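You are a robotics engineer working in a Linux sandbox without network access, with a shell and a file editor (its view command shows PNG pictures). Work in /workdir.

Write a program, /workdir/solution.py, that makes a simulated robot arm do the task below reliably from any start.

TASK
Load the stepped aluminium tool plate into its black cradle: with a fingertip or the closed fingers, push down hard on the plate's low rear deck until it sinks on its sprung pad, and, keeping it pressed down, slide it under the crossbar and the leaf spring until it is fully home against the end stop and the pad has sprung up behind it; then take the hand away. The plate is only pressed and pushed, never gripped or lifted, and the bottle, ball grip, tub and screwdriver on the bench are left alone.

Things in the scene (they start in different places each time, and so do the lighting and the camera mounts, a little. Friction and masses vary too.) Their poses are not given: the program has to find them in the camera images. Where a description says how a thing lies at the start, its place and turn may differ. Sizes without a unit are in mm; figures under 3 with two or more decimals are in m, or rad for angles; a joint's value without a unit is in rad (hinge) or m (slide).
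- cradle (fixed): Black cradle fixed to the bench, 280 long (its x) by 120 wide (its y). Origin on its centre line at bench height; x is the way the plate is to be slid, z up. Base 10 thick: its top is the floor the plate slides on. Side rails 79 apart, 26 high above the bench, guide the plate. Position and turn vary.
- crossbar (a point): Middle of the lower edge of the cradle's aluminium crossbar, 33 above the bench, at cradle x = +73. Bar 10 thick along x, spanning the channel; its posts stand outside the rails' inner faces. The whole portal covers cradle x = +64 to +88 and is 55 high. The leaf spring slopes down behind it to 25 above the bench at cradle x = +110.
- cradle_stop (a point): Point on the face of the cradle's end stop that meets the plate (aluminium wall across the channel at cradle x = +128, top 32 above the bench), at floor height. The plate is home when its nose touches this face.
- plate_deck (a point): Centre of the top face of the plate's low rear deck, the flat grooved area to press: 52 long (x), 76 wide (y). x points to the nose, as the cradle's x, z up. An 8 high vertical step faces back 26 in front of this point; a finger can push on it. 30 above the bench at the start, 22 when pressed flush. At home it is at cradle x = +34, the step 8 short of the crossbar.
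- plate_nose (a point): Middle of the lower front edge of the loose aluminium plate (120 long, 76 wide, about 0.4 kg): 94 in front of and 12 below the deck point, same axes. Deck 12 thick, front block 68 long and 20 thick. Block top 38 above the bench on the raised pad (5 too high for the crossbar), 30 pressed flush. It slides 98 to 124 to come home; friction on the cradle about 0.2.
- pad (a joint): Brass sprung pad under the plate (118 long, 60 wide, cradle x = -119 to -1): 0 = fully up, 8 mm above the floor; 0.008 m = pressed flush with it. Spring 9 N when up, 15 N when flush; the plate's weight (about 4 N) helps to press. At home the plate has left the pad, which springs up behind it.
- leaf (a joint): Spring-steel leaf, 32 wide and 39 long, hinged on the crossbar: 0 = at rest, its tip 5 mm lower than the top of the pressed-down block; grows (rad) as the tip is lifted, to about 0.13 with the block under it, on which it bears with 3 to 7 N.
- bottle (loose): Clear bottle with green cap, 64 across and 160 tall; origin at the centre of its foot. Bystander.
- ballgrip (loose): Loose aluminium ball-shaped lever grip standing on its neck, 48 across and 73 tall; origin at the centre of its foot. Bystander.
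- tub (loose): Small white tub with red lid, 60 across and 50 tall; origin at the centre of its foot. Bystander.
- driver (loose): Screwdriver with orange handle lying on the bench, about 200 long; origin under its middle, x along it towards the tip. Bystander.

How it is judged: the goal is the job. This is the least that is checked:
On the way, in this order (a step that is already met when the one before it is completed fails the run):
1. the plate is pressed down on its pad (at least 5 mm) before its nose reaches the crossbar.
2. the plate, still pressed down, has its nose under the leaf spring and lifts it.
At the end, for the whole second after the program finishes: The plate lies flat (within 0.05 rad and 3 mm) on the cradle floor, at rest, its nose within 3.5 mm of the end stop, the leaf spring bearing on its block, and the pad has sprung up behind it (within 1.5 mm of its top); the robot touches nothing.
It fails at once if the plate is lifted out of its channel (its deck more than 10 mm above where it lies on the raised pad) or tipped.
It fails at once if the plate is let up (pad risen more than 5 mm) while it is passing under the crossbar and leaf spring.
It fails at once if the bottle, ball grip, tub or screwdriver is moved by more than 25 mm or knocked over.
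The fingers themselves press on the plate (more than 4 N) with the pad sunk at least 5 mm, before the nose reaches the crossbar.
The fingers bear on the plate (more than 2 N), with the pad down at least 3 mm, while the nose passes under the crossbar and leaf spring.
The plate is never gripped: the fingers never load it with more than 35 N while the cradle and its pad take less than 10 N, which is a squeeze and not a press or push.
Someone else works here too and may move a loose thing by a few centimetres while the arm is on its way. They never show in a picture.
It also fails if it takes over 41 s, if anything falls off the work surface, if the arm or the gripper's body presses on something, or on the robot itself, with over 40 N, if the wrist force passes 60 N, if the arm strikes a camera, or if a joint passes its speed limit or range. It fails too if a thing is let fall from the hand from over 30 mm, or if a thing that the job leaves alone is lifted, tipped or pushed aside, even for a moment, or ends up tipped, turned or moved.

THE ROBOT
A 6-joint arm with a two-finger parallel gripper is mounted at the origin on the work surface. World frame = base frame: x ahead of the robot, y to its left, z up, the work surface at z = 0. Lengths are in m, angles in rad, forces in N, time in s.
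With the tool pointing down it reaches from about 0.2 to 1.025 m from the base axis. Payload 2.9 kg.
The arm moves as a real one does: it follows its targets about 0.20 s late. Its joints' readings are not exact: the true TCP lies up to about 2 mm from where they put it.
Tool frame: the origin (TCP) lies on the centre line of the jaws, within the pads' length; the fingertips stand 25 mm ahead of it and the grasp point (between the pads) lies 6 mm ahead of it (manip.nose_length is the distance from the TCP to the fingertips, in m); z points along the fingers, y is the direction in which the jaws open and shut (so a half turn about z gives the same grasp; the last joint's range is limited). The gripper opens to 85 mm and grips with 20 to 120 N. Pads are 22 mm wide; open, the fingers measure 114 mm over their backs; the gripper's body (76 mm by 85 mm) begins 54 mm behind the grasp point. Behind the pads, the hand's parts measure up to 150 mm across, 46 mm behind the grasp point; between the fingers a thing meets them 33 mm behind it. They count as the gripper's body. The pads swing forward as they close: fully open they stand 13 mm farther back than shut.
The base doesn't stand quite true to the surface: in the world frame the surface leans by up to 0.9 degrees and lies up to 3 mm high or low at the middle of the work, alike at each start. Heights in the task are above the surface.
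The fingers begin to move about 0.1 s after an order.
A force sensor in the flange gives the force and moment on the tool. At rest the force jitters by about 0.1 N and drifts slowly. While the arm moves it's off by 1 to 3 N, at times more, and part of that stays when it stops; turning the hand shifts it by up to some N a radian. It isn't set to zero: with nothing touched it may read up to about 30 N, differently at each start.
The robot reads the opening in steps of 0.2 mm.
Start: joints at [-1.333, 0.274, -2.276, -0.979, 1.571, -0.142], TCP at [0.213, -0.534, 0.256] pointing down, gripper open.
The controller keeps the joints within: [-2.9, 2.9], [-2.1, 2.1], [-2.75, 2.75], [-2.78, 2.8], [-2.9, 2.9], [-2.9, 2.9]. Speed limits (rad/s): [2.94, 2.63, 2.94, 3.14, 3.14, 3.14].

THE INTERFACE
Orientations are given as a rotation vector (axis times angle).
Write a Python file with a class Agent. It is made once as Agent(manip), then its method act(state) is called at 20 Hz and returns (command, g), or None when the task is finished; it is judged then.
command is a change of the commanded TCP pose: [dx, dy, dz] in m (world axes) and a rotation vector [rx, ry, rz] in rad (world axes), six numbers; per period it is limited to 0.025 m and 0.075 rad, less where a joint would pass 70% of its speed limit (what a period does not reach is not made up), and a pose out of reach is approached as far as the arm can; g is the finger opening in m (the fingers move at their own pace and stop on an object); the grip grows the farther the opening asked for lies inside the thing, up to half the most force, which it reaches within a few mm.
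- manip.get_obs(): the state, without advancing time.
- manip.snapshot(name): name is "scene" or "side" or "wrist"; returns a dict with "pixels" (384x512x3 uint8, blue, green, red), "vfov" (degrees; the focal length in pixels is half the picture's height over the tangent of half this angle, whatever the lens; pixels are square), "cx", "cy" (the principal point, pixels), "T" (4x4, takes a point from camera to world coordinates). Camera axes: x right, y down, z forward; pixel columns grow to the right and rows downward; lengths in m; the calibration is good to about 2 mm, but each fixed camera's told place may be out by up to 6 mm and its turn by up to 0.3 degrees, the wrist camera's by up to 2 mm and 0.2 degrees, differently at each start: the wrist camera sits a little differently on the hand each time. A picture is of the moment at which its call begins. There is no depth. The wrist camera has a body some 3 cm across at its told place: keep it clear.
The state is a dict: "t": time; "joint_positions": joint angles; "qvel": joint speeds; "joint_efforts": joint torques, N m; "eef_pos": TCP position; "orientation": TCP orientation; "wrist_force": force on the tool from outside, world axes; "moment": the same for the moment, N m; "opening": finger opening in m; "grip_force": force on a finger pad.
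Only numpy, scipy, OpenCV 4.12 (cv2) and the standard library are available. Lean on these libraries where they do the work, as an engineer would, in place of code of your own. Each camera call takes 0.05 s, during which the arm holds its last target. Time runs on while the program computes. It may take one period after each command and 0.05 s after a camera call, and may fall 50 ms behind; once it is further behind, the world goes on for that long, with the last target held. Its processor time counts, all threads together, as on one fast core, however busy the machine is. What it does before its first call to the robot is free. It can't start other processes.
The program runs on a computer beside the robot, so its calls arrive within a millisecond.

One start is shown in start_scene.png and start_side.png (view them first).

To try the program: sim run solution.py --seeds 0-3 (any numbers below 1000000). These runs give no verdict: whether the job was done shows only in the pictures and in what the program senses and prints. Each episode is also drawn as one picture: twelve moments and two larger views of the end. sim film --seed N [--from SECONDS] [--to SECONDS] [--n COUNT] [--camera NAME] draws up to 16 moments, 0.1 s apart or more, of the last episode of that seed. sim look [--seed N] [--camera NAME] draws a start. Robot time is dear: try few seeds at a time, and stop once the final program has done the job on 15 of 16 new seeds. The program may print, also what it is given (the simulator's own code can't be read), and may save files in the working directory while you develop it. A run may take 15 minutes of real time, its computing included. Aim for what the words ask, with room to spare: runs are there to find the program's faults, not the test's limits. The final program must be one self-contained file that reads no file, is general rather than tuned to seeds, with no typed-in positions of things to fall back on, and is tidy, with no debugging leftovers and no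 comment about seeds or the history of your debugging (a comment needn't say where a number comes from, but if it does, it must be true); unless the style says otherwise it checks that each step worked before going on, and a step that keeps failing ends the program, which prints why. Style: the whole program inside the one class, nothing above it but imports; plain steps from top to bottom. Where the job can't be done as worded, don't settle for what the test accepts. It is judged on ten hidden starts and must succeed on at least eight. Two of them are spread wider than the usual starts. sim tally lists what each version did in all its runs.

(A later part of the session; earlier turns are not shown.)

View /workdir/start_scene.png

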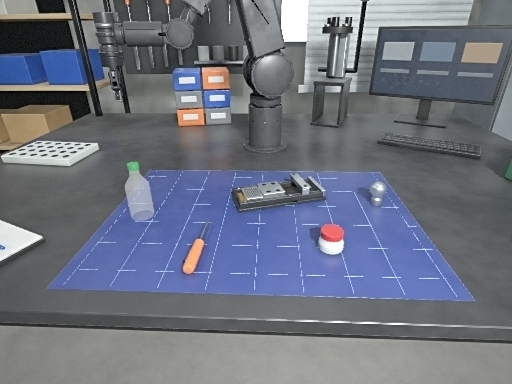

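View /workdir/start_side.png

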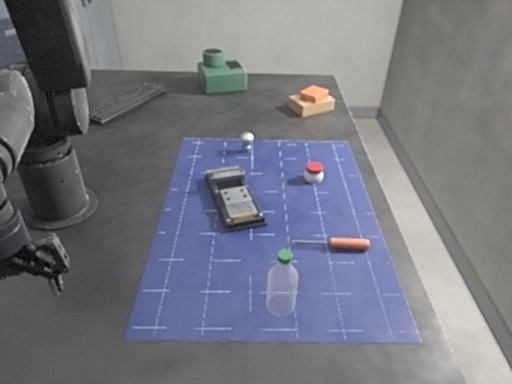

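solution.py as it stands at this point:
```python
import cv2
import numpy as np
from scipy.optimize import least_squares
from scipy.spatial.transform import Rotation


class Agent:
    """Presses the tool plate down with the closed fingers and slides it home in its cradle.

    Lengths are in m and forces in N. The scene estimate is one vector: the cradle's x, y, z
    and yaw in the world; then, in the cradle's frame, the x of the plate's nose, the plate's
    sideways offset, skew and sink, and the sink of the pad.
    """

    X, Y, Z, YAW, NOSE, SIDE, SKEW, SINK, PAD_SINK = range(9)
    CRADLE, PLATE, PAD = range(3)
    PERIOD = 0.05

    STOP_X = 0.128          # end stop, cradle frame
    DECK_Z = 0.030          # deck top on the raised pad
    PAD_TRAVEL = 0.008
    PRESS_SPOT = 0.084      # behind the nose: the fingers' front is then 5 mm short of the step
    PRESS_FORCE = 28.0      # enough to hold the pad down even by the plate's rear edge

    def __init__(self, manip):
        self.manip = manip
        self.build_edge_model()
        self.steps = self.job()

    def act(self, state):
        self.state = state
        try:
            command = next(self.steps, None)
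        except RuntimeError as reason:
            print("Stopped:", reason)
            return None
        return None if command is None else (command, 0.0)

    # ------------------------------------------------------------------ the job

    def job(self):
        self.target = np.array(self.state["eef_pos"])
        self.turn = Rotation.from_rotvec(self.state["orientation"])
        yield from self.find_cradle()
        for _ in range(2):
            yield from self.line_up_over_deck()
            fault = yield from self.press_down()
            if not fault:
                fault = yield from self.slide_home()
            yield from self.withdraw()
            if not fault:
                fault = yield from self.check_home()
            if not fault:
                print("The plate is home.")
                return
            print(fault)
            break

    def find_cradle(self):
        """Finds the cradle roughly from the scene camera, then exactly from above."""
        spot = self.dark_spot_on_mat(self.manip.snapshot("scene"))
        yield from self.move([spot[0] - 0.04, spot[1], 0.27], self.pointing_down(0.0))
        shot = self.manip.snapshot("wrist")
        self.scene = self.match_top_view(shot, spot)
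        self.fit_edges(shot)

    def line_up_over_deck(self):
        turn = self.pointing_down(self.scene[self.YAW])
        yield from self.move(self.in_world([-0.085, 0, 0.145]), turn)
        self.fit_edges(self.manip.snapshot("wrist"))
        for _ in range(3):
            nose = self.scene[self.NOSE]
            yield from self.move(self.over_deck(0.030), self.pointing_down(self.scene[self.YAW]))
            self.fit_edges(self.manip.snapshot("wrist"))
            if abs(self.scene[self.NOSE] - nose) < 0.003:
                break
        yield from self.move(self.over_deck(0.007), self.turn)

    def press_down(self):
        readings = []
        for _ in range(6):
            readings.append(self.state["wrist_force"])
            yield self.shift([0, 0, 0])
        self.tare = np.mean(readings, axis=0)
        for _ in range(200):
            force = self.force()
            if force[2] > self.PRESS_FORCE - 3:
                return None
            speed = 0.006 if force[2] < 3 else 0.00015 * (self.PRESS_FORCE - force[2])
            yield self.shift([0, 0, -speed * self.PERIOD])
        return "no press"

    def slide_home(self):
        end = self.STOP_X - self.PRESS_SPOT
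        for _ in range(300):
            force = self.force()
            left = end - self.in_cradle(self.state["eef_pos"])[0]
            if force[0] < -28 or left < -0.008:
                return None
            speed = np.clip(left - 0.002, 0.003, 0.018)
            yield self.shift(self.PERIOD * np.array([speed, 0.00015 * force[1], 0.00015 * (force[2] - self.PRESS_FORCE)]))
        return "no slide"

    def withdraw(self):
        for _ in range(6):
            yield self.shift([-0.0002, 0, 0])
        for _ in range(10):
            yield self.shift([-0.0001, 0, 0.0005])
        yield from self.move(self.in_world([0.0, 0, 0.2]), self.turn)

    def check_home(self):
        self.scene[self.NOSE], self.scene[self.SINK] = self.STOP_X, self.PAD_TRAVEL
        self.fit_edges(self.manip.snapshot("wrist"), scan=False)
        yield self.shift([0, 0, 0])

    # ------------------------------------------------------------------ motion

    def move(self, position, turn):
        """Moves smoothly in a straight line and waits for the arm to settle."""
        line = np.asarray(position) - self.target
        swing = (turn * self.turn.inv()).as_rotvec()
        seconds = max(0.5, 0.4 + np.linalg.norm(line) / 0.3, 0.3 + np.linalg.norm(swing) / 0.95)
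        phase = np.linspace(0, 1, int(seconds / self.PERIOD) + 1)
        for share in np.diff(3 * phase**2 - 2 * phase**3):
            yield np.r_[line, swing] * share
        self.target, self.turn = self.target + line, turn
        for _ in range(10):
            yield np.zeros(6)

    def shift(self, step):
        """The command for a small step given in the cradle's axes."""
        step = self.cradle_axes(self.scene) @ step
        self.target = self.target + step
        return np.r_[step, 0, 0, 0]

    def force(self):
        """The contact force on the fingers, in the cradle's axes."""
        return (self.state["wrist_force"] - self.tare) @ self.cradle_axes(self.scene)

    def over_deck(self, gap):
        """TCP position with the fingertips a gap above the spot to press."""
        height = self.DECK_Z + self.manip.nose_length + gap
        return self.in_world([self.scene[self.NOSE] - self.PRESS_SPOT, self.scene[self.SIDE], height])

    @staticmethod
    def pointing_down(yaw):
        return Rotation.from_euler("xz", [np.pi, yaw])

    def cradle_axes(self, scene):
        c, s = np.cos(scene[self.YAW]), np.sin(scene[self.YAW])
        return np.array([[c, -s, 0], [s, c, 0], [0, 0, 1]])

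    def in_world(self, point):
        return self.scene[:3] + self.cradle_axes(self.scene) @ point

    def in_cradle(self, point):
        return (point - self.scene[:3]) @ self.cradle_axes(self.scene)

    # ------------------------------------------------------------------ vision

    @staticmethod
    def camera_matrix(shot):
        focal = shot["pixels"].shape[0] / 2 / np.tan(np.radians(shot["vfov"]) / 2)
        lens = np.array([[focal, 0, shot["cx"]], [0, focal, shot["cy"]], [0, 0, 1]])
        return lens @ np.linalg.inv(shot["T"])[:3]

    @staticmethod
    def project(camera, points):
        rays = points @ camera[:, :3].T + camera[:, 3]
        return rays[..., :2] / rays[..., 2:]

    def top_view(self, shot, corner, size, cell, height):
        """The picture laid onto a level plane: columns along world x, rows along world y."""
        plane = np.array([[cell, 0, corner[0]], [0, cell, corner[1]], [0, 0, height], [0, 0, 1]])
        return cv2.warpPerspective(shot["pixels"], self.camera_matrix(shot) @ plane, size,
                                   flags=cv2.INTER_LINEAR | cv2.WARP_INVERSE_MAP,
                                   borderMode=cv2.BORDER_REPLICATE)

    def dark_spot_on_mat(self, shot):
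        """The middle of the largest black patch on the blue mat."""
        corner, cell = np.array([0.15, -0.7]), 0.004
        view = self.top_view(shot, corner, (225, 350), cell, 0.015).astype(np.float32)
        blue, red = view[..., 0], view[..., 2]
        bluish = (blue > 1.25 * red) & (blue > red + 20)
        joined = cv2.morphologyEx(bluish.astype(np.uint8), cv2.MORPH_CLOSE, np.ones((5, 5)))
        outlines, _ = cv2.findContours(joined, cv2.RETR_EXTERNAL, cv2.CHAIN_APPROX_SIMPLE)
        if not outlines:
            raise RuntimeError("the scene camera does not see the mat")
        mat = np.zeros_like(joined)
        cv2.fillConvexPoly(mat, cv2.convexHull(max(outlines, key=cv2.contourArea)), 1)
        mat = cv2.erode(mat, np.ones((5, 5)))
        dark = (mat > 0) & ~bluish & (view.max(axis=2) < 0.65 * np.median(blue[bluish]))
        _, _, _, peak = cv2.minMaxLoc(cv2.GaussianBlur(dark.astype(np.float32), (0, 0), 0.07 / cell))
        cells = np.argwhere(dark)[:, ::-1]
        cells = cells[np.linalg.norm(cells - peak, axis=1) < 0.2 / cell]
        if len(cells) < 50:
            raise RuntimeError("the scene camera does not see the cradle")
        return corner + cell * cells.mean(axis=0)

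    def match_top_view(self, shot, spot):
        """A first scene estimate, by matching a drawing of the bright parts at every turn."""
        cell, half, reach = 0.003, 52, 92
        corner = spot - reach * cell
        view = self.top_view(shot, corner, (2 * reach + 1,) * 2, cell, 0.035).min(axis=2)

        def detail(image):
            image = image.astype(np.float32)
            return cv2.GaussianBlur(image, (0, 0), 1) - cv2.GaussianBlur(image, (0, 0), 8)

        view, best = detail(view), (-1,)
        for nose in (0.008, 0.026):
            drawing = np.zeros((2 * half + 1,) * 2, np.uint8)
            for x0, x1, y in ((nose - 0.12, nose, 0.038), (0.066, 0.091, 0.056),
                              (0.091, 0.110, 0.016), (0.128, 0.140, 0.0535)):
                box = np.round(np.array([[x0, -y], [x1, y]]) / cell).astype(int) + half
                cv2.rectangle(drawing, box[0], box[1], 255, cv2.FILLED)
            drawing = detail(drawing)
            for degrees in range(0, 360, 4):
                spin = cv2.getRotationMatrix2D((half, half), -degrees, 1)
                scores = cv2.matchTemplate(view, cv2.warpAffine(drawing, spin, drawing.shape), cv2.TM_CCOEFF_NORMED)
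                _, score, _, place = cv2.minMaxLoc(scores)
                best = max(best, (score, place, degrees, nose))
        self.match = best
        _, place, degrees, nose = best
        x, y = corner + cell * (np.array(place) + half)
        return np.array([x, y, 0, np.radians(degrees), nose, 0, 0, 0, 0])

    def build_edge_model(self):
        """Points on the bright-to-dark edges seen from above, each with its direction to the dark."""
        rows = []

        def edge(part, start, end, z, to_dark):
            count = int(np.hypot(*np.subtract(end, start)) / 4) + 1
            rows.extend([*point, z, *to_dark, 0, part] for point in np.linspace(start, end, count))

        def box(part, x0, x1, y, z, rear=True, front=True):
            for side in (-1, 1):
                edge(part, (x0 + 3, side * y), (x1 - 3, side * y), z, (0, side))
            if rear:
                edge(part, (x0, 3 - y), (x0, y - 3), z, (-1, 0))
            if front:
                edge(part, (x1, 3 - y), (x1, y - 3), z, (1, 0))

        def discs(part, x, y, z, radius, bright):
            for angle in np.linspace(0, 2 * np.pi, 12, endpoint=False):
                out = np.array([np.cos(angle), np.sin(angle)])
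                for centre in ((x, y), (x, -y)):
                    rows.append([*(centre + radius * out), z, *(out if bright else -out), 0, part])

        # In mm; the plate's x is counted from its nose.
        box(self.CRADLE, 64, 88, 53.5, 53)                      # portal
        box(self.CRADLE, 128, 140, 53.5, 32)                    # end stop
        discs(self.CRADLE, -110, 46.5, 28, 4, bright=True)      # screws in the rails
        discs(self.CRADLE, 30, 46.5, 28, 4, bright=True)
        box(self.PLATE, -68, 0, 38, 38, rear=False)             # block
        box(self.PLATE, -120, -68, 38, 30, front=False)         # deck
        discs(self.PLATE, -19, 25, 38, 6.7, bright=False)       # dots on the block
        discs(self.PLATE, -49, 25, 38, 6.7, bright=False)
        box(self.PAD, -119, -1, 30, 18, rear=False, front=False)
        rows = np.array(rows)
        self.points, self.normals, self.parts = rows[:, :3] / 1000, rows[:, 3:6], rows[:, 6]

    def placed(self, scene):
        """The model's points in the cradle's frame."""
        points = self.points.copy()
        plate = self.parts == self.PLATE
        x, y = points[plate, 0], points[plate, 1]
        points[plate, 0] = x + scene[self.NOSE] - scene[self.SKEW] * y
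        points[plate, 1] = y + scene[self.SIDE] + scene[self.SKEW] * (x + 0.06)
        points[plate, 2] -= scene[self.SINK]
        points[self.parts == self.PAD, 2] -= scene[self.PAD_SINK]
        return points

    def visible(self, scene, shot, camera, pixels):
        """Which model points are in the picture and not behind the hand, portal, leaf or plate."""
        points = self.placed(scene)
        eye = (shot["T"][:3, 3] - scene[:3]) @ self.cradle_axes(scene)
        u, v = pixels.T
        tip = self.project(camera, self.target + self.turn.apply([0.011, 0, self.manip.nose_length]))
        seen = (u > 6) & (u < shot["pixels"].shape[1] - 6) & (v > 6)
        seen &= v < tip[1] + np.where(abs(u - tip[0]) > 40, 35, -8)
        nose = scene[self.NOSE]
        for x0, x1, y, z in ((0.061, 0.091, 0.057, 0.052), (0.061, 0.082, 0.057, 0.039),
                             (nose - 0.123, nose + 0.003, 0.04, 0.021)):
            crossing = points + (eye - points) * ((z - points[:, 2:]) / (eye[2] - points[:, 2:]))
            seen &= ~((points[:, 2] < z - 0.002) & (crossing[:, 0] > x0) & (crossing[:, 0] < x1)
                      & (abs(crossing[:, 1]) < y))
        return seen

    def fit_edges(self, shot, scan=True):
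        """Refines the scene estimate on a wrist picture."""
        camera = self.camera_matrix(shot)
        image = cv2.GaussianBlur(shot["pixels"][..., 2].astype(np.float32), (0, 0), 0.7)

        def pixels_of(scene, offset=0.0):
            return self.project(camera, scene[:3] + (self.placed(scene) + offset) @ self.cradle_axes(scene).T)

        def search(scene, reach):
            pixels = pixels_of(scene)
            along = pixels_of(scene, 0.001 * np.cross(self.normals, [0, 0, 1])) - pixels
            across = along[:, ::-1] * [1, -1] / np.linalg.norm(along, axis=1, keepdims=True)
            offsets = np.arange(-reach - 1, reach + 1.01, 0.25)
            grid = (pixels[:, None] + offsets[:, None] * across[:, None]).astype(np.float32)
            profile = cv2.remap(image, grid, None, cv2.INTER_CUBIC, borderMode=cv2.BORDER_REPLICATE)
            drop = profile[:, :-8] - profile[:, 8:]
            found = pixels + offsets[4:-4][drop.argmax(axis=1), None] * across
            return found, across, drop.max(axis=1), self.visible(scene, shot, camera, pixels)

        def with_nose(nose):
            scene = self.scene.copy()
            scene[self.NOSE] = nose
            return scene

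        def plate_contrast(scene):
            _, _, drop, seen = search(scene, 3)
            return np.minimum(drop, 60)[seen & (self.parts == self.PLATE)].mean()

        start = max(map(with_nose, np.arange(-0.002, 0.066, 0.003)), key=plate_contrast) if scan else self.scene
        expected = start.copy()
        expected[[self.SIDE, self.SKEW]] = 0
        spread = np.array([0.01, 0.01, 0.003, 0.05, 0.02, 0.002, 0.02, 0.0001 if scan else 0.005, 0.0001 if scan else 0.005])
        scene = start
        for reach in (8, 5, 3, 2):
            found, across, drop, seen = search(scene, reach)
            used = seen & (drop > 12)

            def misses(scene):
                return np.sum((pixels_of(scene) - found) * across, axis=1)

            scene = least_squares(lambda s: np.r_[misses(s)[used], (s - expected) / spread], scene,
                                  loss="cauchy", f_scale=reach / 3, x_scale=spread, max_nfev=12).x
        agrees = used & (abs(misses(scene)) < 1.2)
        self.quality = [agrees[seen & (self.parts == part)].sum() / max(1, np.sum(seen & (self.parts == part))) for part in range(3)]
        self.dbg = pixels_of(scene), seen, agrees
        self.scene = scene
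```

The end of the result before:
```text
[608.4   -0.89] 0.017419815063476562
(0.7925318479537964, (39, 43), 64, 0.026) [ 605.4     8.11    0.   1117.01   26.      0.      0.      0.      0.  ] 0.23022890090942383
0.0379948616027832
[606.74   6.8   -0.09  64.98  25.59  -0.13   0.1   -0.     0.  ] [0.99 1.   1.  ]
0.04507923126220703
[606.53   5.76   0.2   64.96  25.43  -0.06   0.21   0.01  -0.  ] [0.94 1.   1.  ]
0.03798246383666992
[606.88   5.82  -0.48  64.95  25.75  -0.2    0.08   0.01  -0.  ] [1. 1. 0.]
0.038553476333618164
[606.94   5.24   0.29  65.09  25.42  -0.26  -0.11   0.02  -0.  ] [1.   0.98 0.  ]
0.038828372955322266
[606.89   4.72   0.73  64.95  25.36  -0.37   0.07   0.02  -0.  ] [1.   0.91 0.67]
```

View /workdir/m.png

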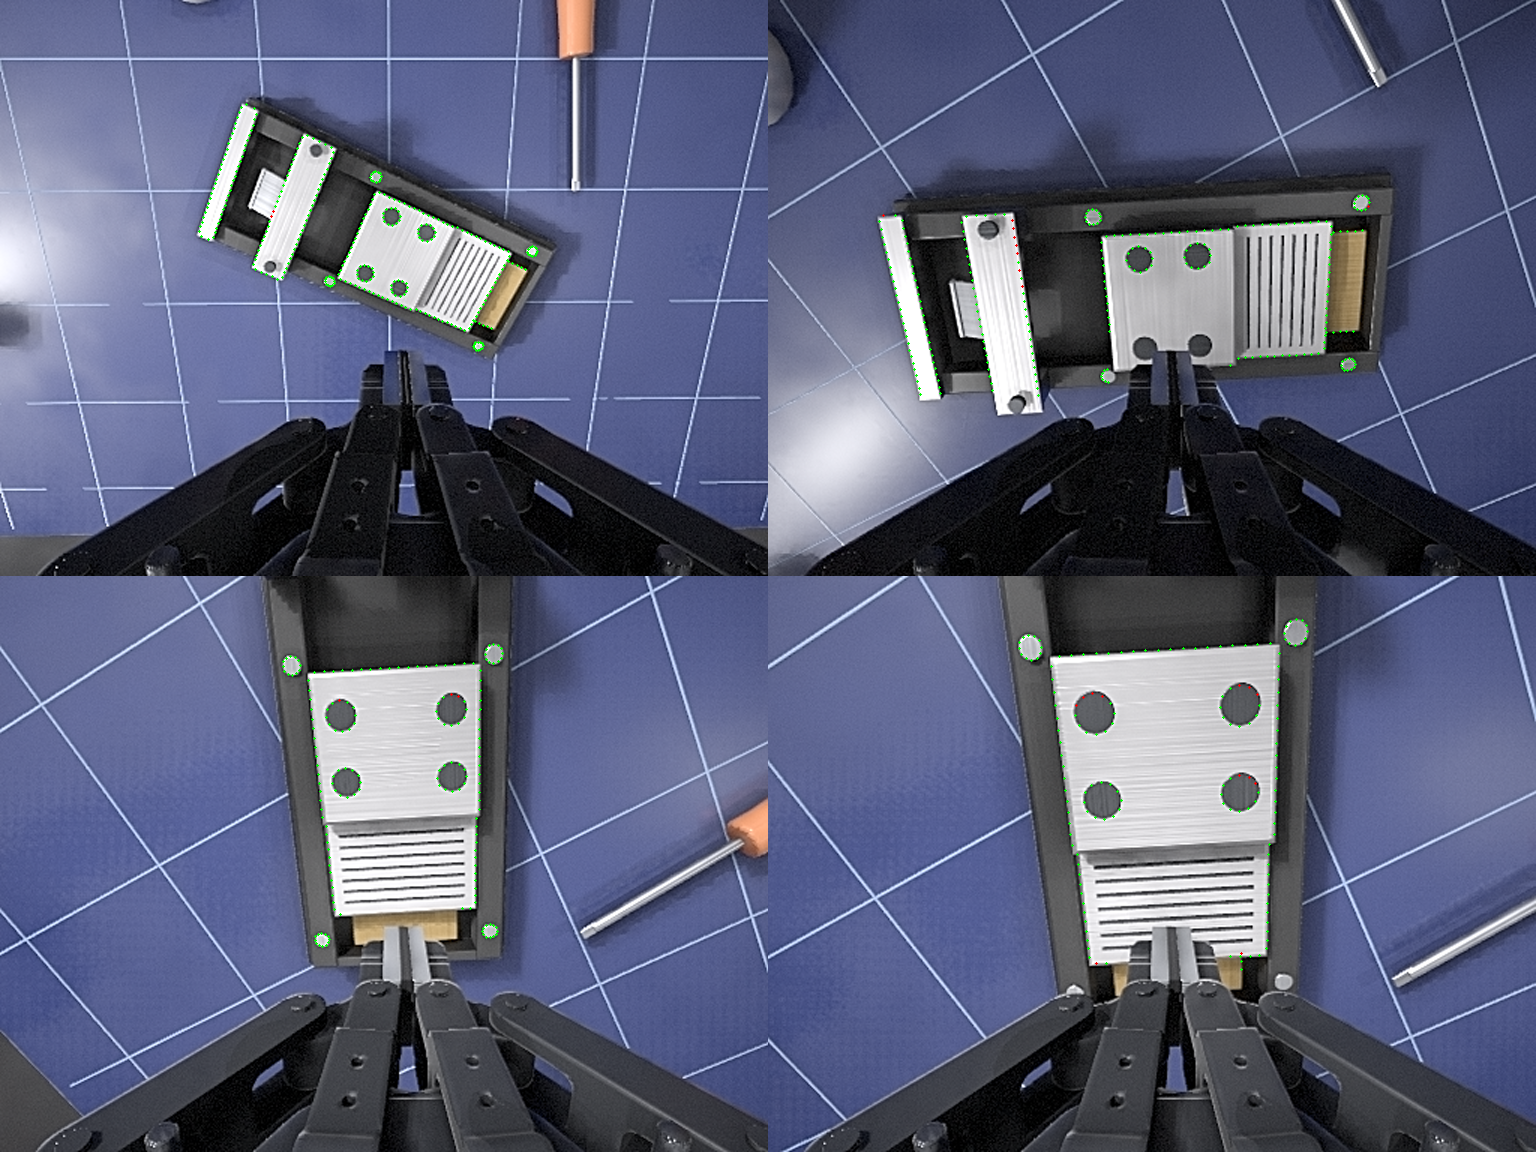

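```bash
cd /workdir; cat > wrap.txt <<'E'


import pickle, time
Base = Agent
class Spy:
    def __init__(s, m, o): s.m, s.o, s.nose_length = m, o, m.nose_length
    def snapshot(s, n):
        r = s.m.snapshot(n); s.o.shots.append((n, r, s.o.target.copy(), s.o.turn.as_rotvec(), getattr(s.o, 'scene', np.zeros(9)).copy())); return r
    def get_obs(s): return s.m.get_obs()
class Agent(Base):
    def __init__(s, m):
        s.shots, s.log = [], []
        Base.__init__(s, Spy(m, s))
    def fit_edges(s, *a, **k):
        r = Base.fit_edges(s, *a, **k)
        v = s.scene * 1e3; v[[3, 6]] = np.degrees(s.scene[[3, 6]])
        print('fit t=%.1f' % s.state['t'], ' '.join('%.1f' % x for x in v), np.round(getattr(s, 'quality', r), 2))
        return r
    def act(s, st):
        r = Base.act(s, st)
        if hasattr(s, 'tare'):
            s.log.append(np.r_[st['t'], s.in_cradle(s.target) * 1e3, s.in_cradle(st['eef_pos']) * 1e3, s.force(), st['opening'] * 1e3])
        if r is None:
            n = '/workdir/data/r%d.pkl' % (time.time() * 100); print(n, 'end t=%.1f' % st['t'])
            pickle.dump(dict(shots=s.shots, log=np.array(s.log)), open(n, 'wb'))
        return r
E
cat > plot.py <<'E'
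import sys,pickle,glob,numpy as np,cv2
fs=sorted(glob.glob('data/r*'))[-int(sys.argv[1]):]; rows=[]
for f in fs:
    L=pickle.load(open(f,'rb'))['log']
    if not len(L): continue
    im=np.full((330,1500,3),255,np.uint8); t=(L[:,0]-L[0,0])*36+30
    def pl(x0,y,lo,hi,c): cv2.polylines(im,[np.c_[t+x0,320-(np.clip(y,lo,hi)-lo)/(hi-lo)*300].astype(np.int32)],False,c,1,cv2.LINE_AA)
    for x0,lo,hi,st in((0,-40,50,10),(750,42,60,2)):
        for v in range(lo,hi+1,st): y=int(320-(v-lo)/(hi-lo)*300); cv2.line(im,(x0+30,y),(x0+740,y),(220,)*3); cv2.putText(im,str(v),(x0,y),0,.4,0)
        for k in range(0,20,2): cv2.putText(im,'%.0f'%(L[0,0]+k),(x0+25+36*k,329),0,.35,0)
    for i,c in zip((7,8,9),((0,0,255),(0,160,0),(255,0,0))): pl(0,L[:,i],-40,50,c)
    pl(0,L[:,4]/2,-40,50,(0,0,0))
    pl(750,L[:,3],42,60,(0,0,255)); pl(750,L[:,6],42,60,(255,0,0)); pl(750,L[:,5]+56,42,60,(0,160,0)); cv2.putText(im,f,(300,15),0,.5,0)
    rows.append(im)
cv2.imwrite('m.png',np.vstack(rows))
E
cat solution.py wrap.txt > dev.py; sim run dev.py --seeds 0; python3 plot.py 1
```

View /workdir/m.png

```text
seed 0: stopped at 22.71 s: the force at the wrist passed 60 N (22.71 s, 0.25 s of it while the program computed)
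  peaks (forces smoothed over 0.04 s; joint_speed as a share of its limit): {'wrist_N': 60.22, 'joint_speed': 0.4}
  printed:
    fit t=3.0 606.7 7.0 -0.1 65.0 25.6 -0.2 0.1 0.0 0.0 [1. 1. 1.]
    fit t=5.3 607.0 5.4 0.4 65.1 25.4 -0.3 -0.1 0.0 0.0 [1.   0.99 1.  ]
    fit t=6.5 606.9 4.7 0.4 65.0 25.4 -0.3 0.0 0.0 0.0 [1.  0.9 0. ]
seed 0 drawn, picture: /workdir/pics/film_3_0.png
1 run
Traceback (most recent call last):
  File "/workdir/plot.py", line 15, in <module>
    cv2.imwrite('m.png',np.vstack(rows))
                        ~~~~~~~~~^^^^^^
ValueError: need at least one array to concatenate
```

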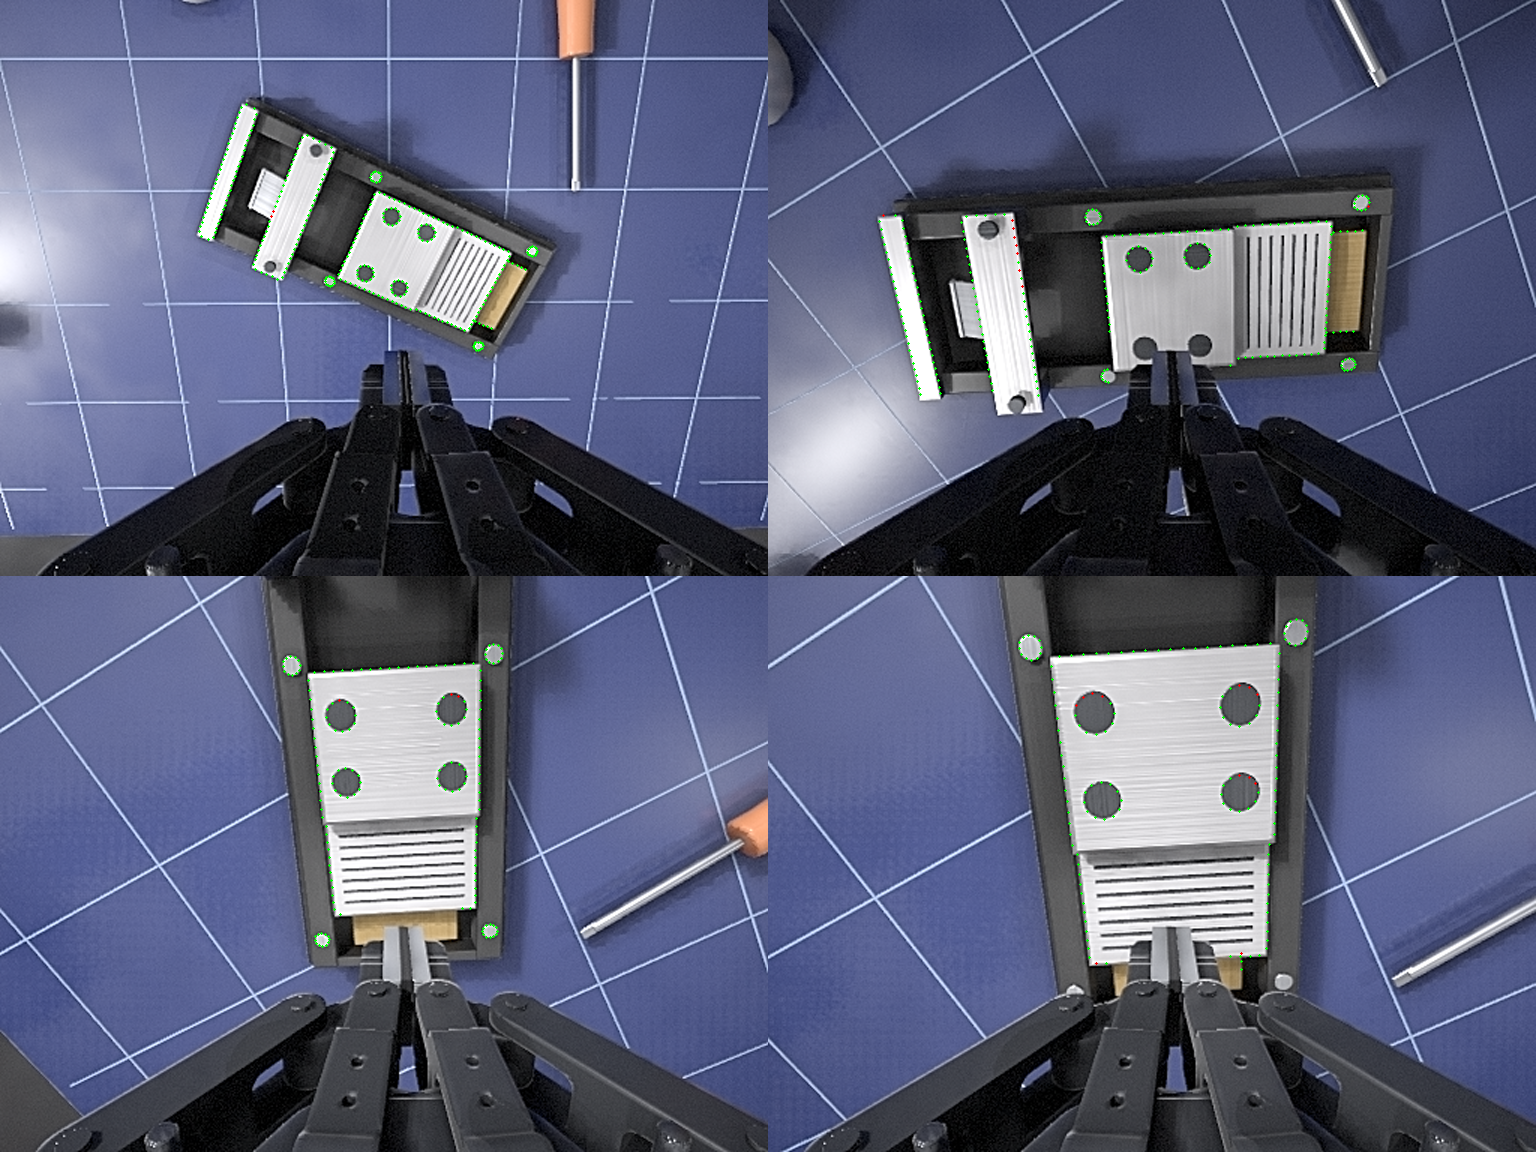

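View /workdir/pics/film_3_0.png

```bash
cd /workdir; sim film --seed 0 --from 8 --to 22.7 --n 12 --camera wrist
```

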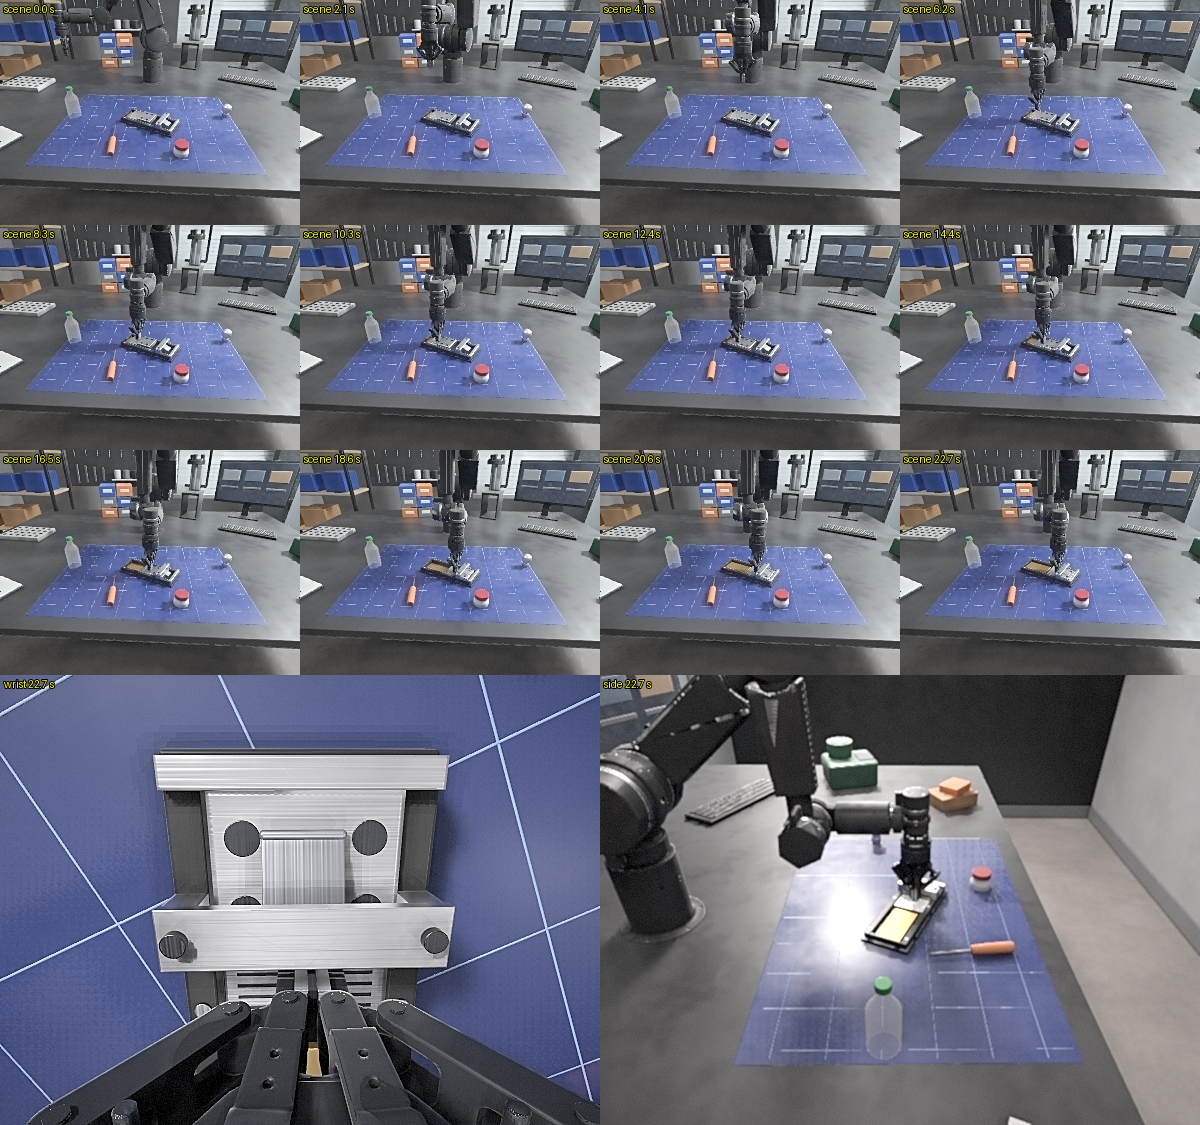

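```text
picture: /workdir/pics/part_0_0.png
```

```bash
cd /workdir; python3 - <<'E'
s=open('wrap.txt').read()
s=s.replace("s.shots, s.log = [], []","s.shots, s.log = [], []; s.n = '/workdir/data/r%d' % (time.time() * 100); s.f = open(s.n + '.txt', 'w', buffering=1); print(s.n)")
s=s.replace("        if r is None:\n","            s.f.write(' '.join('%.2f' % x for x in s.log[-1]) + '\\n')\n        if r is None:\n")
s=s.replace("n = '/workdir/data/r%d.pkl' % (time.time() * 100); print(n, ","n = s.n + '.pkl'; print(")
open('wrap.txt','w').write(s)
s=open('plot.py').read()
s=s.replace("'data/r*'","'data/r*.txt'").replace("pickle.load(open(f,'rb'))['log']","np.loadtxt(f)")
open('plot.py','w').write(s)
E
sed -i 's/force\[0\] < -28 or left < -0.008/force[0] < -22 or left < -0.003/' solution.py
cat solution.py wrap.txt > dev.py; sim run dev.py --seeds 0; python3 plot.py 1; awk 'NR%2==0' $(ls data/r*.txt|tail -1)
```

View /workdir/m.png

```text
seed 0: ran (24.95 s, 0.25 s of it while the program computed)
  peaks (forces smoothed over 0.04 s; joint_speed as a share of its limit): {'wrist_N': 47.4, 'joint_speed': 0.4}
  printed:
    /workdir/data/r179921701453
    fit t=3.0 606.7 7.0 -0.1 65.0 25.6 -0.2 0.1 0.0 0.0 [1. 1. 1.]
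    fit t=5.3 607.0 5.4 0.4 65.1 25.4 -0.3 -0.1 0.0 0.0 [1.   0.99 1.  ]
    fit t=6.5 606.9 4.7 0.4 65.0 25.4 -0.3 0.0 0.0 0.0 [1.  0.9 0. ]
    fit t=23.6 606.7 5.7 0.4 64.9 126.3 -0.7 -0.4 8.8 0.1 [0.99 0.92 1.  ]
    The plate is home.
    end t=23.6
seed 0 drawn, picture: /workdir/pics/film_4_0.png
1 run
7.85 -58.65 -0.33 61.40 -58.22 -0.40 62.67 0.04 0.03 -0.30 0.00
7.95 -58.65 -0.33 60.80 -58.20 -0.48 62.76 0.35 -0.00 -0.21 0.00
8.05 -58.65 -0.33 60.20 -58.17 -0.66 62.74 0.67 0.06 -0.20 0.00
8.15 -58.65 -0.33 59.60 -58.21 -0.48 61.79 0.29 0.36 0.23 0.00
8.25 -58.65 -0.33 59.00 -58.25 -0.28 60.81 -0.44 0.23 0.67 0.00
8.35 -58.65 -0.33 58.40 -58.26 -0.25 60.14 -0.66 0.52 1.08 0.00
8.45 -58.65 -0.33 57.80 -58.25 -0.28 59.61 -0.00 0.61 0.98 0.00
8.55 -58.65 -0.33 57.20 -58.50 -0.40 59.07 -0.05 0.63 0.28 0.00
8.65 -58.65 -0.33 56.60 -58.83 -0.53 58.48 -0.51 0.17 0.12 0.00
8.75 -58.65 -0.33 56.00 -58.94 -0.57 57.87 0.09 0.43 0.06 0.00
8.85 -58.65 -0.33 55.40 -58.94 -0.56 57.27 0.20 0.50 0.09 0.00
8.95 -58.65 -0.33 54.80 -58.94 -0.56 56.67 -0.30 1.01 0.40 0.00
9.05 -58.65 -0.33 54.20 -58.94 -0.57 56.08 -0.78 0.62 0.11 0.00
9.15 -58.65 -0.33 53.73 -58.93 -0.64 55.58 -1.13 2.23 4.97 0.00
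9.25 -58.65 -0.33 53.39 -58.91 -0.70 55.10 -0.93 2.38 5.87 0.00
9.35 -58.65 -0.33 53.06 -58.91 -0.71 54.59 -0.74 1.82 5.94 0.00
9.45 -58.65 -0.33 52.73 -58.91 -0.71 54.20 -0.92 2.35 6.04 0.00
9.55 -58.65 -0.33 52.40 -58.91 -0.71 53.86 -1.05 2.33 6.32 0.00
9.65 -58.65 -0.33 52.08 -58.91 -0.73 53.56 -1.59 2.24 6.85 0.00
9.75 -58.65 -0.33 51.77 -58.90 -0.75 53.25 -1.80 2.49 6.77 0.00
9.85 -58.65 -0.33 51.45 -58.90 -0.76 52.94 -1.12 2.13 7.57 0.00
9.95 -58.65 -0.33 51.15 -58.90 -0.77 52.63 -1.31 2.27 7.86 0.00
10.05 -58.65 -0.33 50.84 -58.90 -0.78 52.33 -1.62 2.83 7.59 0.00
10.15 -58.65 -0.33 50.54 -58.89 -0.79 52.04 -1.06 2.57 7.97 0.00
10.25 -58.65 -0.33 50.25 -58.89 -0.81 51.75 -1.42 2.84 8.53 0.00
10.35 -58.65 -0.33 49.95 -58.89 -0.81 51.46 -1.55 2.56 8.38 0.00
10.45 -58.65 -0.33 49.66 -58.88 -0.82 51.18 -1.01 2.86 8.39 0.00
10.55 -58.65 -0.33 49.37 -58.88 -0.84 50.90 -0.78 2.68 8.81 0.00
10.65 -58.65 -0.33 49.09 -58.88 -0.85 50.62 -0.98 2.69 9.30 0.00
10.75 -58.65 -0.33 48.81 -58.88 -0.86 50.35 -1.12 3.28 9.30 0.00
10.85 -58.65 -0.33 48.54 -58.87 -0.87 50.08 -1.07 3.17 9.51 0.00
10.95 -58.65 -0.33 48.26 -58.87 -0.88 49.81 -1.04 3.21 9.66 0.00
11.05 -58.65 -0.33 47.99 -58.87 -0.88 49.54 -0.90 3.00 9.76 0.00
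11.15 -58.65 -0.33 47.71 -58.87 -0.90 49.28 -1.23 3.49 9.44 0.00
11.25 -58.65 -0.33 47.43 -58.86 -0.91 49.01 -1.31 3.23 9.69 0.00
11.35 -58.65 -0.33 47.16 -58.87 -0.92 48.75 -1.37 3.84 9.83 0.00
11.45 -58.65 -0.33 46.90 -58.86 -0.92 48.49 -1.44 4.01 9.99 0.00
11.55 -58.65 -0.33 46.63 -58.86 -0.94 48.24 -0.84 3.60 10.36 0.00
11.65 -58.65 -0.33 46.37 -58.86 -0.95 47.98 -1.06 3.98 10.82 0.00
11.75 -58.65 -0.33 46.11 -58.86 -0.96 47.72 -1.58 3.43 10.84 0.00
11.85 -58.65 -0.33 45.91 -58.81 -1.14 47.67 -1.18 4.44 15.17 0.00
11.95 -58.65 -0.33 45.74 -58.77 -1.34 47.64 -0.84 4.18 17.21 0.00
12.05 -58.65 -0.33 45.60 -58.74 -1.51 47.63 -1.16 4.94 19.49 0.00
12.15 -58.65 -0.33 45.50 -58.70 -1.66 47.62 -1.04 4.68 21.53 0.00
12.25 -58.65 -0.33 45.42 -58.68 -1.78 47.60 -0.90 5.05 23.03 0.00
12.35 -57.75 -0.28 45.37 -58.66 -1.84 47.58 -1.34 6.18 25.12 0.00
12.45 -55.95 -0.18 45.35 -58.65 -1.89 47.58 -1.63 6.92 26.85 0.00
12.55 -54.15 -0.03 45.35 -58.62 -2.03 47.57 -3.09 12.12 29.02 0.00
12.65 -52.35 0.16 45.34 -58.57 -2.23 47.59 -1.91 11.66 25.11 0.00
12.75 -50.55 0.24 45.14 -58.15 -2.77 47.67 -4.40 4.37 12.47 0.00
12.85 -48.75 0.29 44.88 -56.77 -3.14 47.79 -4.37 3.14 10.72 0.00
12.95 -46.95 0.34 44.62 -55.01 -3.27 47.87 -4.61 3.05 10.51 0.00
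13.05 -45.15 0.37 44.36 -53.17 -3.34 47.86 -4.44 2.01 10.78 0.00
13.15 -43.35 0.41 44.12 -51.36 -3.36 47.60 -5.30 3.39 14.04 0.00
13.25 -41.55 0.51 43.99 -49.60 -3.39 47.54 -7.87 7.23 20.16 0.00
13.35 -39.75 0.64 43.91 -47.86 -3.42 47.51 -9.46 9.21 24.61 0.00
13.45 -37.95 0.80 43.89 -46.09 -3.42 47.48 -9.59 11.10 26.93 0.00
13.55 -36.15 0.95 43.86 -44.29 -3.39 47.47 -9.21 9.76 26.17 0.00
13.65 -34.35 1.07 43.82 -42.46 -3.36 47.46 -9.19 7.73 24.28 0.00
13.75 -32.55 1.16 43.75 -40.61 -3.33 47.46 -8.04 5.91 23.25 0.00
13.85 -30.75 1.24 43.68 -38.77 -3.30 47.45 -7.58 5.21 23.02 0.00
13.95 -28.95 1.33 43.60 -36.95 -3.29 47.44 -7.81 5.82 23.05 0.00
14.05 -27.15 1.40 43.53 -35.13 -3.27 47.42 -7.22 5.14 23.14 0.00
14.15 -25.35 1.48 43.47 -33.31 -3.26 47.41 -7.10 4.87 23.62 0.00
14.25 -23.55 1.54 43.41 -31.50 -3.25 47.39 -7.77 4.30 24.39 0.00
14.35 -21.75 1.60 43.36 -29.68 -3.24 47.38 -7.94 3.89 24.50 0.00
14.45 -19.95 1.65 43.31 -27.87 -3.23 47.36 -8.34 3.91 24.77 0.00
14.55 -18.15 1.71 43.27 -26.06 -3.22 47.35 -8.33 4.02 25.20 0.00
14.65 -16.35 1.77 43.22 -24.25 -3.21 47.33 -8.30 3.58 24.89 0.00
14.75 -14.55 1.82 43.18 -22.44 -3.21 47.32 -8.34 3.55 25.19 0.00
14.85 -12.75 1.87 43.14 -20.62 -3.20 47.31 -8.29 3.17 25.44 0.00
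14.95 -10.95 1.92 43.10 -18.80 -3.19 47.30 -8.06 3.18 25.37 0.00
15.05 -9.15 1.96 43.07 -17.00 -3.18 47.28 -8.43 2.92 26.40 0.00
15.15 -7.35 2.02 43.04 -15.18 -3.17 47.27 -8.41 3.82 25.86 0.00
15.25 -5.55 2.06 43.02 -13.37 -3.16 47.25 -7.79 2.56 26.18 0.00
15.35 -3.75 2.09 42.98 -11.55 -3.15 47.24 -8.22 1.96 25.46 0.00
15.45 -1.95 2.12 42.94 -9.73 -3.14 47.23 -7.36 2.05 25.60 0.00
15.55 -0.15 2.15 42.90 -7.92 -3.13 47.22 -8.72 2.01 25.25 0.00
15.65 1.65 2.17 42.87 -6.11 -3.13 47.21 -7.90 1.03 25.71 0.00
15.75 3.45 2.19 42.85 -4.31 -3.13 47.19 -7.62 1.42 26.18 0.00
15.85 5.25 2.23 42.83 -2.49 -3.12 47.17 -7.94 2.81 26.84 0.00
15.95 7.05 2.27 42.81 -0.68 -3.12 47.16 -7.27 2.70 26.71 0.00
16.05 8.85 2.31 42.79 1.13 -3.11 47.15 -8.08 2.39 26.60 0.00
16.15 10.65 2.33 42.76 2.94 -3.10 47.15 -7.82 1.92 25.98 0.00
16.25 12.45 2.36 42.74 4.75 -3.10 47.13 -7.91 1.43 26.50 0.00
16.35 14.25 2.38 42.71 6.57 -3.09 47.11 -8.18 2.06 26.70 0.00
16.45 16.05 2.41 42.68 8.39 -3.08 47.10 -7.86 1.65 26.11 0.00
16.55 17.85 2.43 42.66 10.20 -3.08 47.10 -7.11 1.67 26.33 0.00
16.65 19.65 2.46 42.63 12.01 -3.07 47.07 -7.45 1.81 26.40 0.00
16.75 21.45 2.49 42.61 13.82 -3.07 47.07 -7.46 2.19 26.44 0.00
16.85 23.25 2.51 42.59 15.63 -3.06 47.05 -7.49 1.54 26.82 0.00
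16.95 25.05 2.52 42.57 17.44 -3.06 47.04 -8.33 0.83 26.32 0.00
17.05 26.85 2.54 42.56 19.20 -3.06 47.02 -12.10 1.67 28.75 0.00
17.15 28.65 2.58 42.59 20.80 -3.07 47.00 -12.82 3.12 29.89 0.00
17.25 30.45 2.62 42.61 22.51 -3.07 47.00 -12.89 3.20 29.11 0.00
17.35 32.24 2.65 42.61 24.30 -3.05 46.98 -12.62 1.57 27.72 0.00
17.45 33.87 2.68 42.60 26.10 -3.03 46.98 -12.94 1.33 26.95 0.00
17.55 35.33 2.68 42.56 27.89 -3.02 46.96 -12.80 -0.24 24.62 -0.00
17.65 36.61 2.69 42.51 29.57 -3.04 46.95 -11.13 0.63 24.31 -0.00
17.75 37.77 2.76 42.55 30.60 -3.12 46.90 -20.54 8.14 35.00 -0.00
17.85 38.84 2.86 42.64 31.55 -3.07 46.91 -16.17 4.94 31.47 -0.00
17.95 39.78 2.90 42.63 33.02 -3.05 46.93 -9.96 1.73 25.56 -0.00
18.05 40.57 2.89 42.54 34.39 -2.98 46.95 -8.91 -0.71 22.02 -0.00
18.15 41.25 2.88 42.44 35.45 -2.88 46.96 -8.75 -0.74 20.98 -0.00
18.25 41.84 2.88 42.32 36.31 -2.84 46.97 -9.39 0.20 20.32 -0.00
18.35 42.35 2.87 42.20 37.08 -2.84 47.02 -9.20 -0.15 19.52 -0.00
18.45 42.79 2.89 42.20 37.72 -2.91 46.85 -12.22 2.98 34.97 -0.00
18.55 43.18 2.98 42.30 38.27 -3.07 46.85 -13.38 5.54 34.22 -0.00
18.65 43.52 3.03 42.35 38.70 -3.04 46.87 -11.71 3.41 29.20 -0.00
18.75 43.82 3.07 42.41 39.10 -3.03 46.86 -12.47 3.30 31.37 -0.00
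18.85 44.12 3.11 42.45 39.47 -3.02 46.86 -12.09 1.87 30.73 -0.00
18.95 44.42 3.11 42.45 39.88 -2.99 46.87 -7.65 -0.80 26.21 -0.00
19.05 44.72 3.10 42.44 40.19 -2.99 46.86 -10.89 -0.95 27.57 -0.00
19.15 45.02 3.09 42.44 40.44 -2.98 46.86 -10.61 -1.00 27.47 -0.00
19.25 45.32 3.08 42.43 40.72 -2.98 46.86 -10.36 -0.30 27.39 -0.00
19.35 45.62 3.08 42.41 41.02 -2.97 46.85 -10.60 -0.19 26.52 -0.00
19.45 45.92 3.08 42.39 41.33 -2.97 46.86 -10.47 -0.02 26.40 -0.00
19.55 46.22 3.07 42.35 41.63 -2.96 46.86 -10.17 -0.41 25.39 -0.00
19.65 46.52 3.06 42.31 41.94 -2.94 46.86 -9.63 -0.44 25.40 -0.00
19.75 46.82 3.06 42.26 42.24 -2.94 46.86 -9.75 -0.34 24.62 -0.00
19.85 47.12 3.05 42.20 42.55 -2.92 46.87 -9.63 -0.23 23.80 -0.00
19.95 47.42 3.05 42.13 42.87 -2.91 46.87 -9.55 -0.22 23.27 -0.00
20.05 47.72 3.05 42.05 43.18 -2.89 46.87 -9.06 -0.11 21.87 -0.00
20.15 48.02 3.04 41.95 43.49 -2.88 46.87 -8.69 -0.71 21.21 -0.00
20.25 48.32 3.07 42.01 43.80 -2.95 46.79 -12.09 4.13 38.94 -0.00
20.35 48.62 3.17 42.19 44.12 -3.06 46.79 -13.22 6.29 38.40 -0.00
20.45 48.92 3.23 42.29 44.36 -3.03 46.81 -12.57 3.25 33.00 -0.00
20.55 49.22 3.24 42.27 44.67 -2.98 46.84 -10.12 -0.29 24.95 -0.00
20.65 49.52 3.23 42.28 44.98 -2.97 46.82 -10.40 -0.19 28.33 -0.00
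20.75 49.82 3.22 42.29 45.27 -2.97 46.82 -10.42 -0.83 28.18 -0.00
20.85 50.12 3.21 42.29 45.56 -2.96 46.82 -10.70 -0.55 28.17 -0.00
20.95 50.42 3.20 42.28 45.87 -2.95 46.82 -10.20 -0.35 27.54 -0.00
21.05 50.72 3.20 42.27 46.17 -2.95 46.82 -10.47 -0.29 27.28 -0.00
21.15 51.02 3.19 42.26 46.47 -2.93 46.82 -10.01 -0.47 26.72 -0.00
21.25 51.32 3.19 42.24 46.77 -2.93 46.82 -10.15 -0.44 26.39 -0.00
21.35 51.27 3.19 42.22 47.08 -2.92 46.82 -10.18 -0.19 26.02 -0.00
21.45 50.87 3.19 42.22 47.36 -2.91 46.82 -9.48 -0.42 25.28 -0.00
21.55 50.47 3.19 42.22 47.43 -2.90 46.82 -9.21 0.29 24.71 -0.00
21.65 50.17 3.19 42.72 47.43 -2.90 46.82 -8.89 -0.19 24.81 -0.00
21.75 49.97 3.19 43.72 47.44 -2.90 46.83 -8.82 0.11 24.53 -0.00
21.85 49.77 3.19 44.72 47.43 -2.90 46.82 -9.22 -0.39 24.83 -0.00
21.95 49.57 3.19 45.72 47.43 -2.89 46.79 -8.66 -1.34 32.41 -0.00
22.05 49.37 3.19 46.72 47.42 -2.87 46.76 -7.89 -2.30 38.79 -0.00
22.15 49.27 3.19 47.22 47.42 -2.86 46.72 -7.01 -3.23 46.03 -0.00
22.25 49.27 3.19 47.22 47.39 -2.74 46.77 -2.08 -9.82 33.68 -0.00
22.35 49.27 3.19 47.22 47.06 -1.71 47.10 0.75 0.42 -0.24 -0.00
22.45 49.27 3.19 47.22 45.67 0.37 52.05 0.96 0.43 -1.02 0.00
22.55 49.27 3.19 47.22 41.39 1.55 66.26 -0.34 0.70 -2.10 0.00
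22.65 49.27 3.19 47.22 35.28 0.68 87.06 -0.37 1.05 -0.27 0.00
22.75 49.27 3.19 47.22 28.07 -0.67 111.21 0.66 0.87 0.09 0.00
22.85 49.27 3.19 47.22 20.48 -1.87 136.35 0.80 -0.15 -0.97 0.00
22.95 49.27 3.19 47.22 13.36 -2.95 160.18 0.10 1.47 0.24 0.00
23.05 -0.00 -0.00 200.00 7.42 -3.58 179.94 -1.03 1.30 1.52 0.00
23.15 -0.00 -0.00 200.00 3.35 -3.40 192.79 0.44 0.61 -0.03 0.00
23.25 -0.00 -0.00 200.00 1.29 -2.62 197.83 0.03 0.61 0.40 0.00
23.35 -0.00 -0.00 200.00 0.63 -1.82 198.58 0.58 0.27 -0.37 0.00
23.45 -0.00 -0.00 200.00 0.37 -1.28 198.62 0.20 0.55 -0.24 0.00
23.55 -0.87 -0.59 200.05 -0.88 -1.07 198.80 0.35 0.10 0.07 0.00
```

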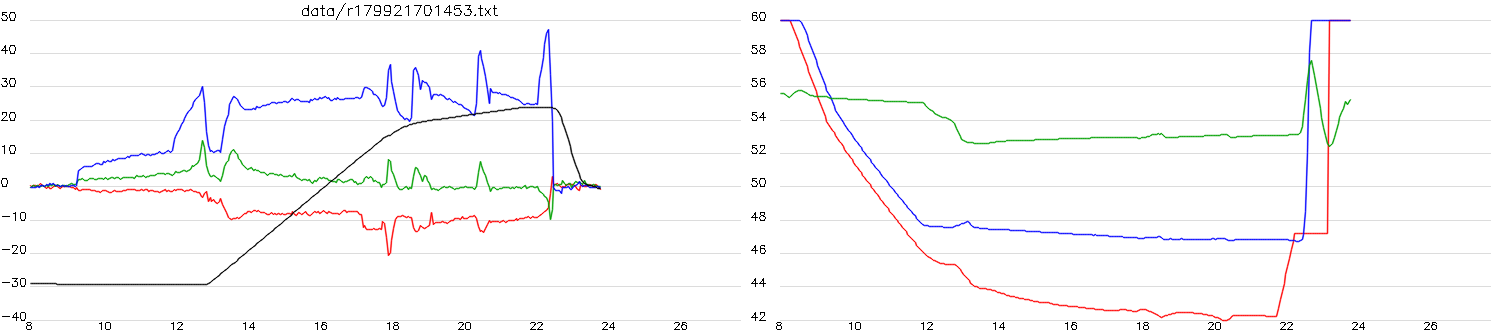

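```bash
cd /workdir; sed -i "s/st\['opening'\] \* 1e3\]/st['joint_positions'][:5] * 1e3, st['joint_efforts'][:5]]/" wrap.txt
sed -i 's/PRESS_FORCE = 28.0/PRESS_FORCE = 23.0/; s/force\[0\] < -22 or left < -0.003/(left < 0.004 and -force[0] - 0.3 * force[2] > 10) or left < -0.010/; s/np.clip(left - 0.002, 0.003, 0.018)/np.clip(left + 0.006, 0.004, min(0.018, 0.002 + _ * 0.0008))/' solution.py
cat solution.py wrap.txt > dev.py; sim run dev.py --seeds 1; python3 plot.py 1; awk 'NR%2==0' $(ls data/r*.txt|tail -1) | column -t
```

View /workdir/m.png

```text
seed 1: stopped at 17.42 s: the force at the wrist passed 60 N (17.42 s, 0.18 s of it while the program computed)
  peaks (forces smoothed over 0.04 s; joint_speed as a share of its limit): {'wrist_N': 60.29, 'joint_speed': 0.42}
  printed:
    /workdir/data/r179921709297
    fit t=3.5 673.5 62.4 -1.5 113.2 12.7 -0.0 0.1 0.0 0.0 [1. 1. 1.]
    fit t=6.5 672.2 58.7 -1.6 113.2 12.2 -0.1 -0.1 0.0 0.0 [1.   0.87 0.  ]
    fit t=7.7 672.1 58.1 -1.3 113.1 12.0 -0.2 -0.1 0.0 0.0 [1.   0.81 0.  ]
seed 1 drawn, picture: /workdir/pics/film_5_1.png
1 run
bash: column: command not found
```

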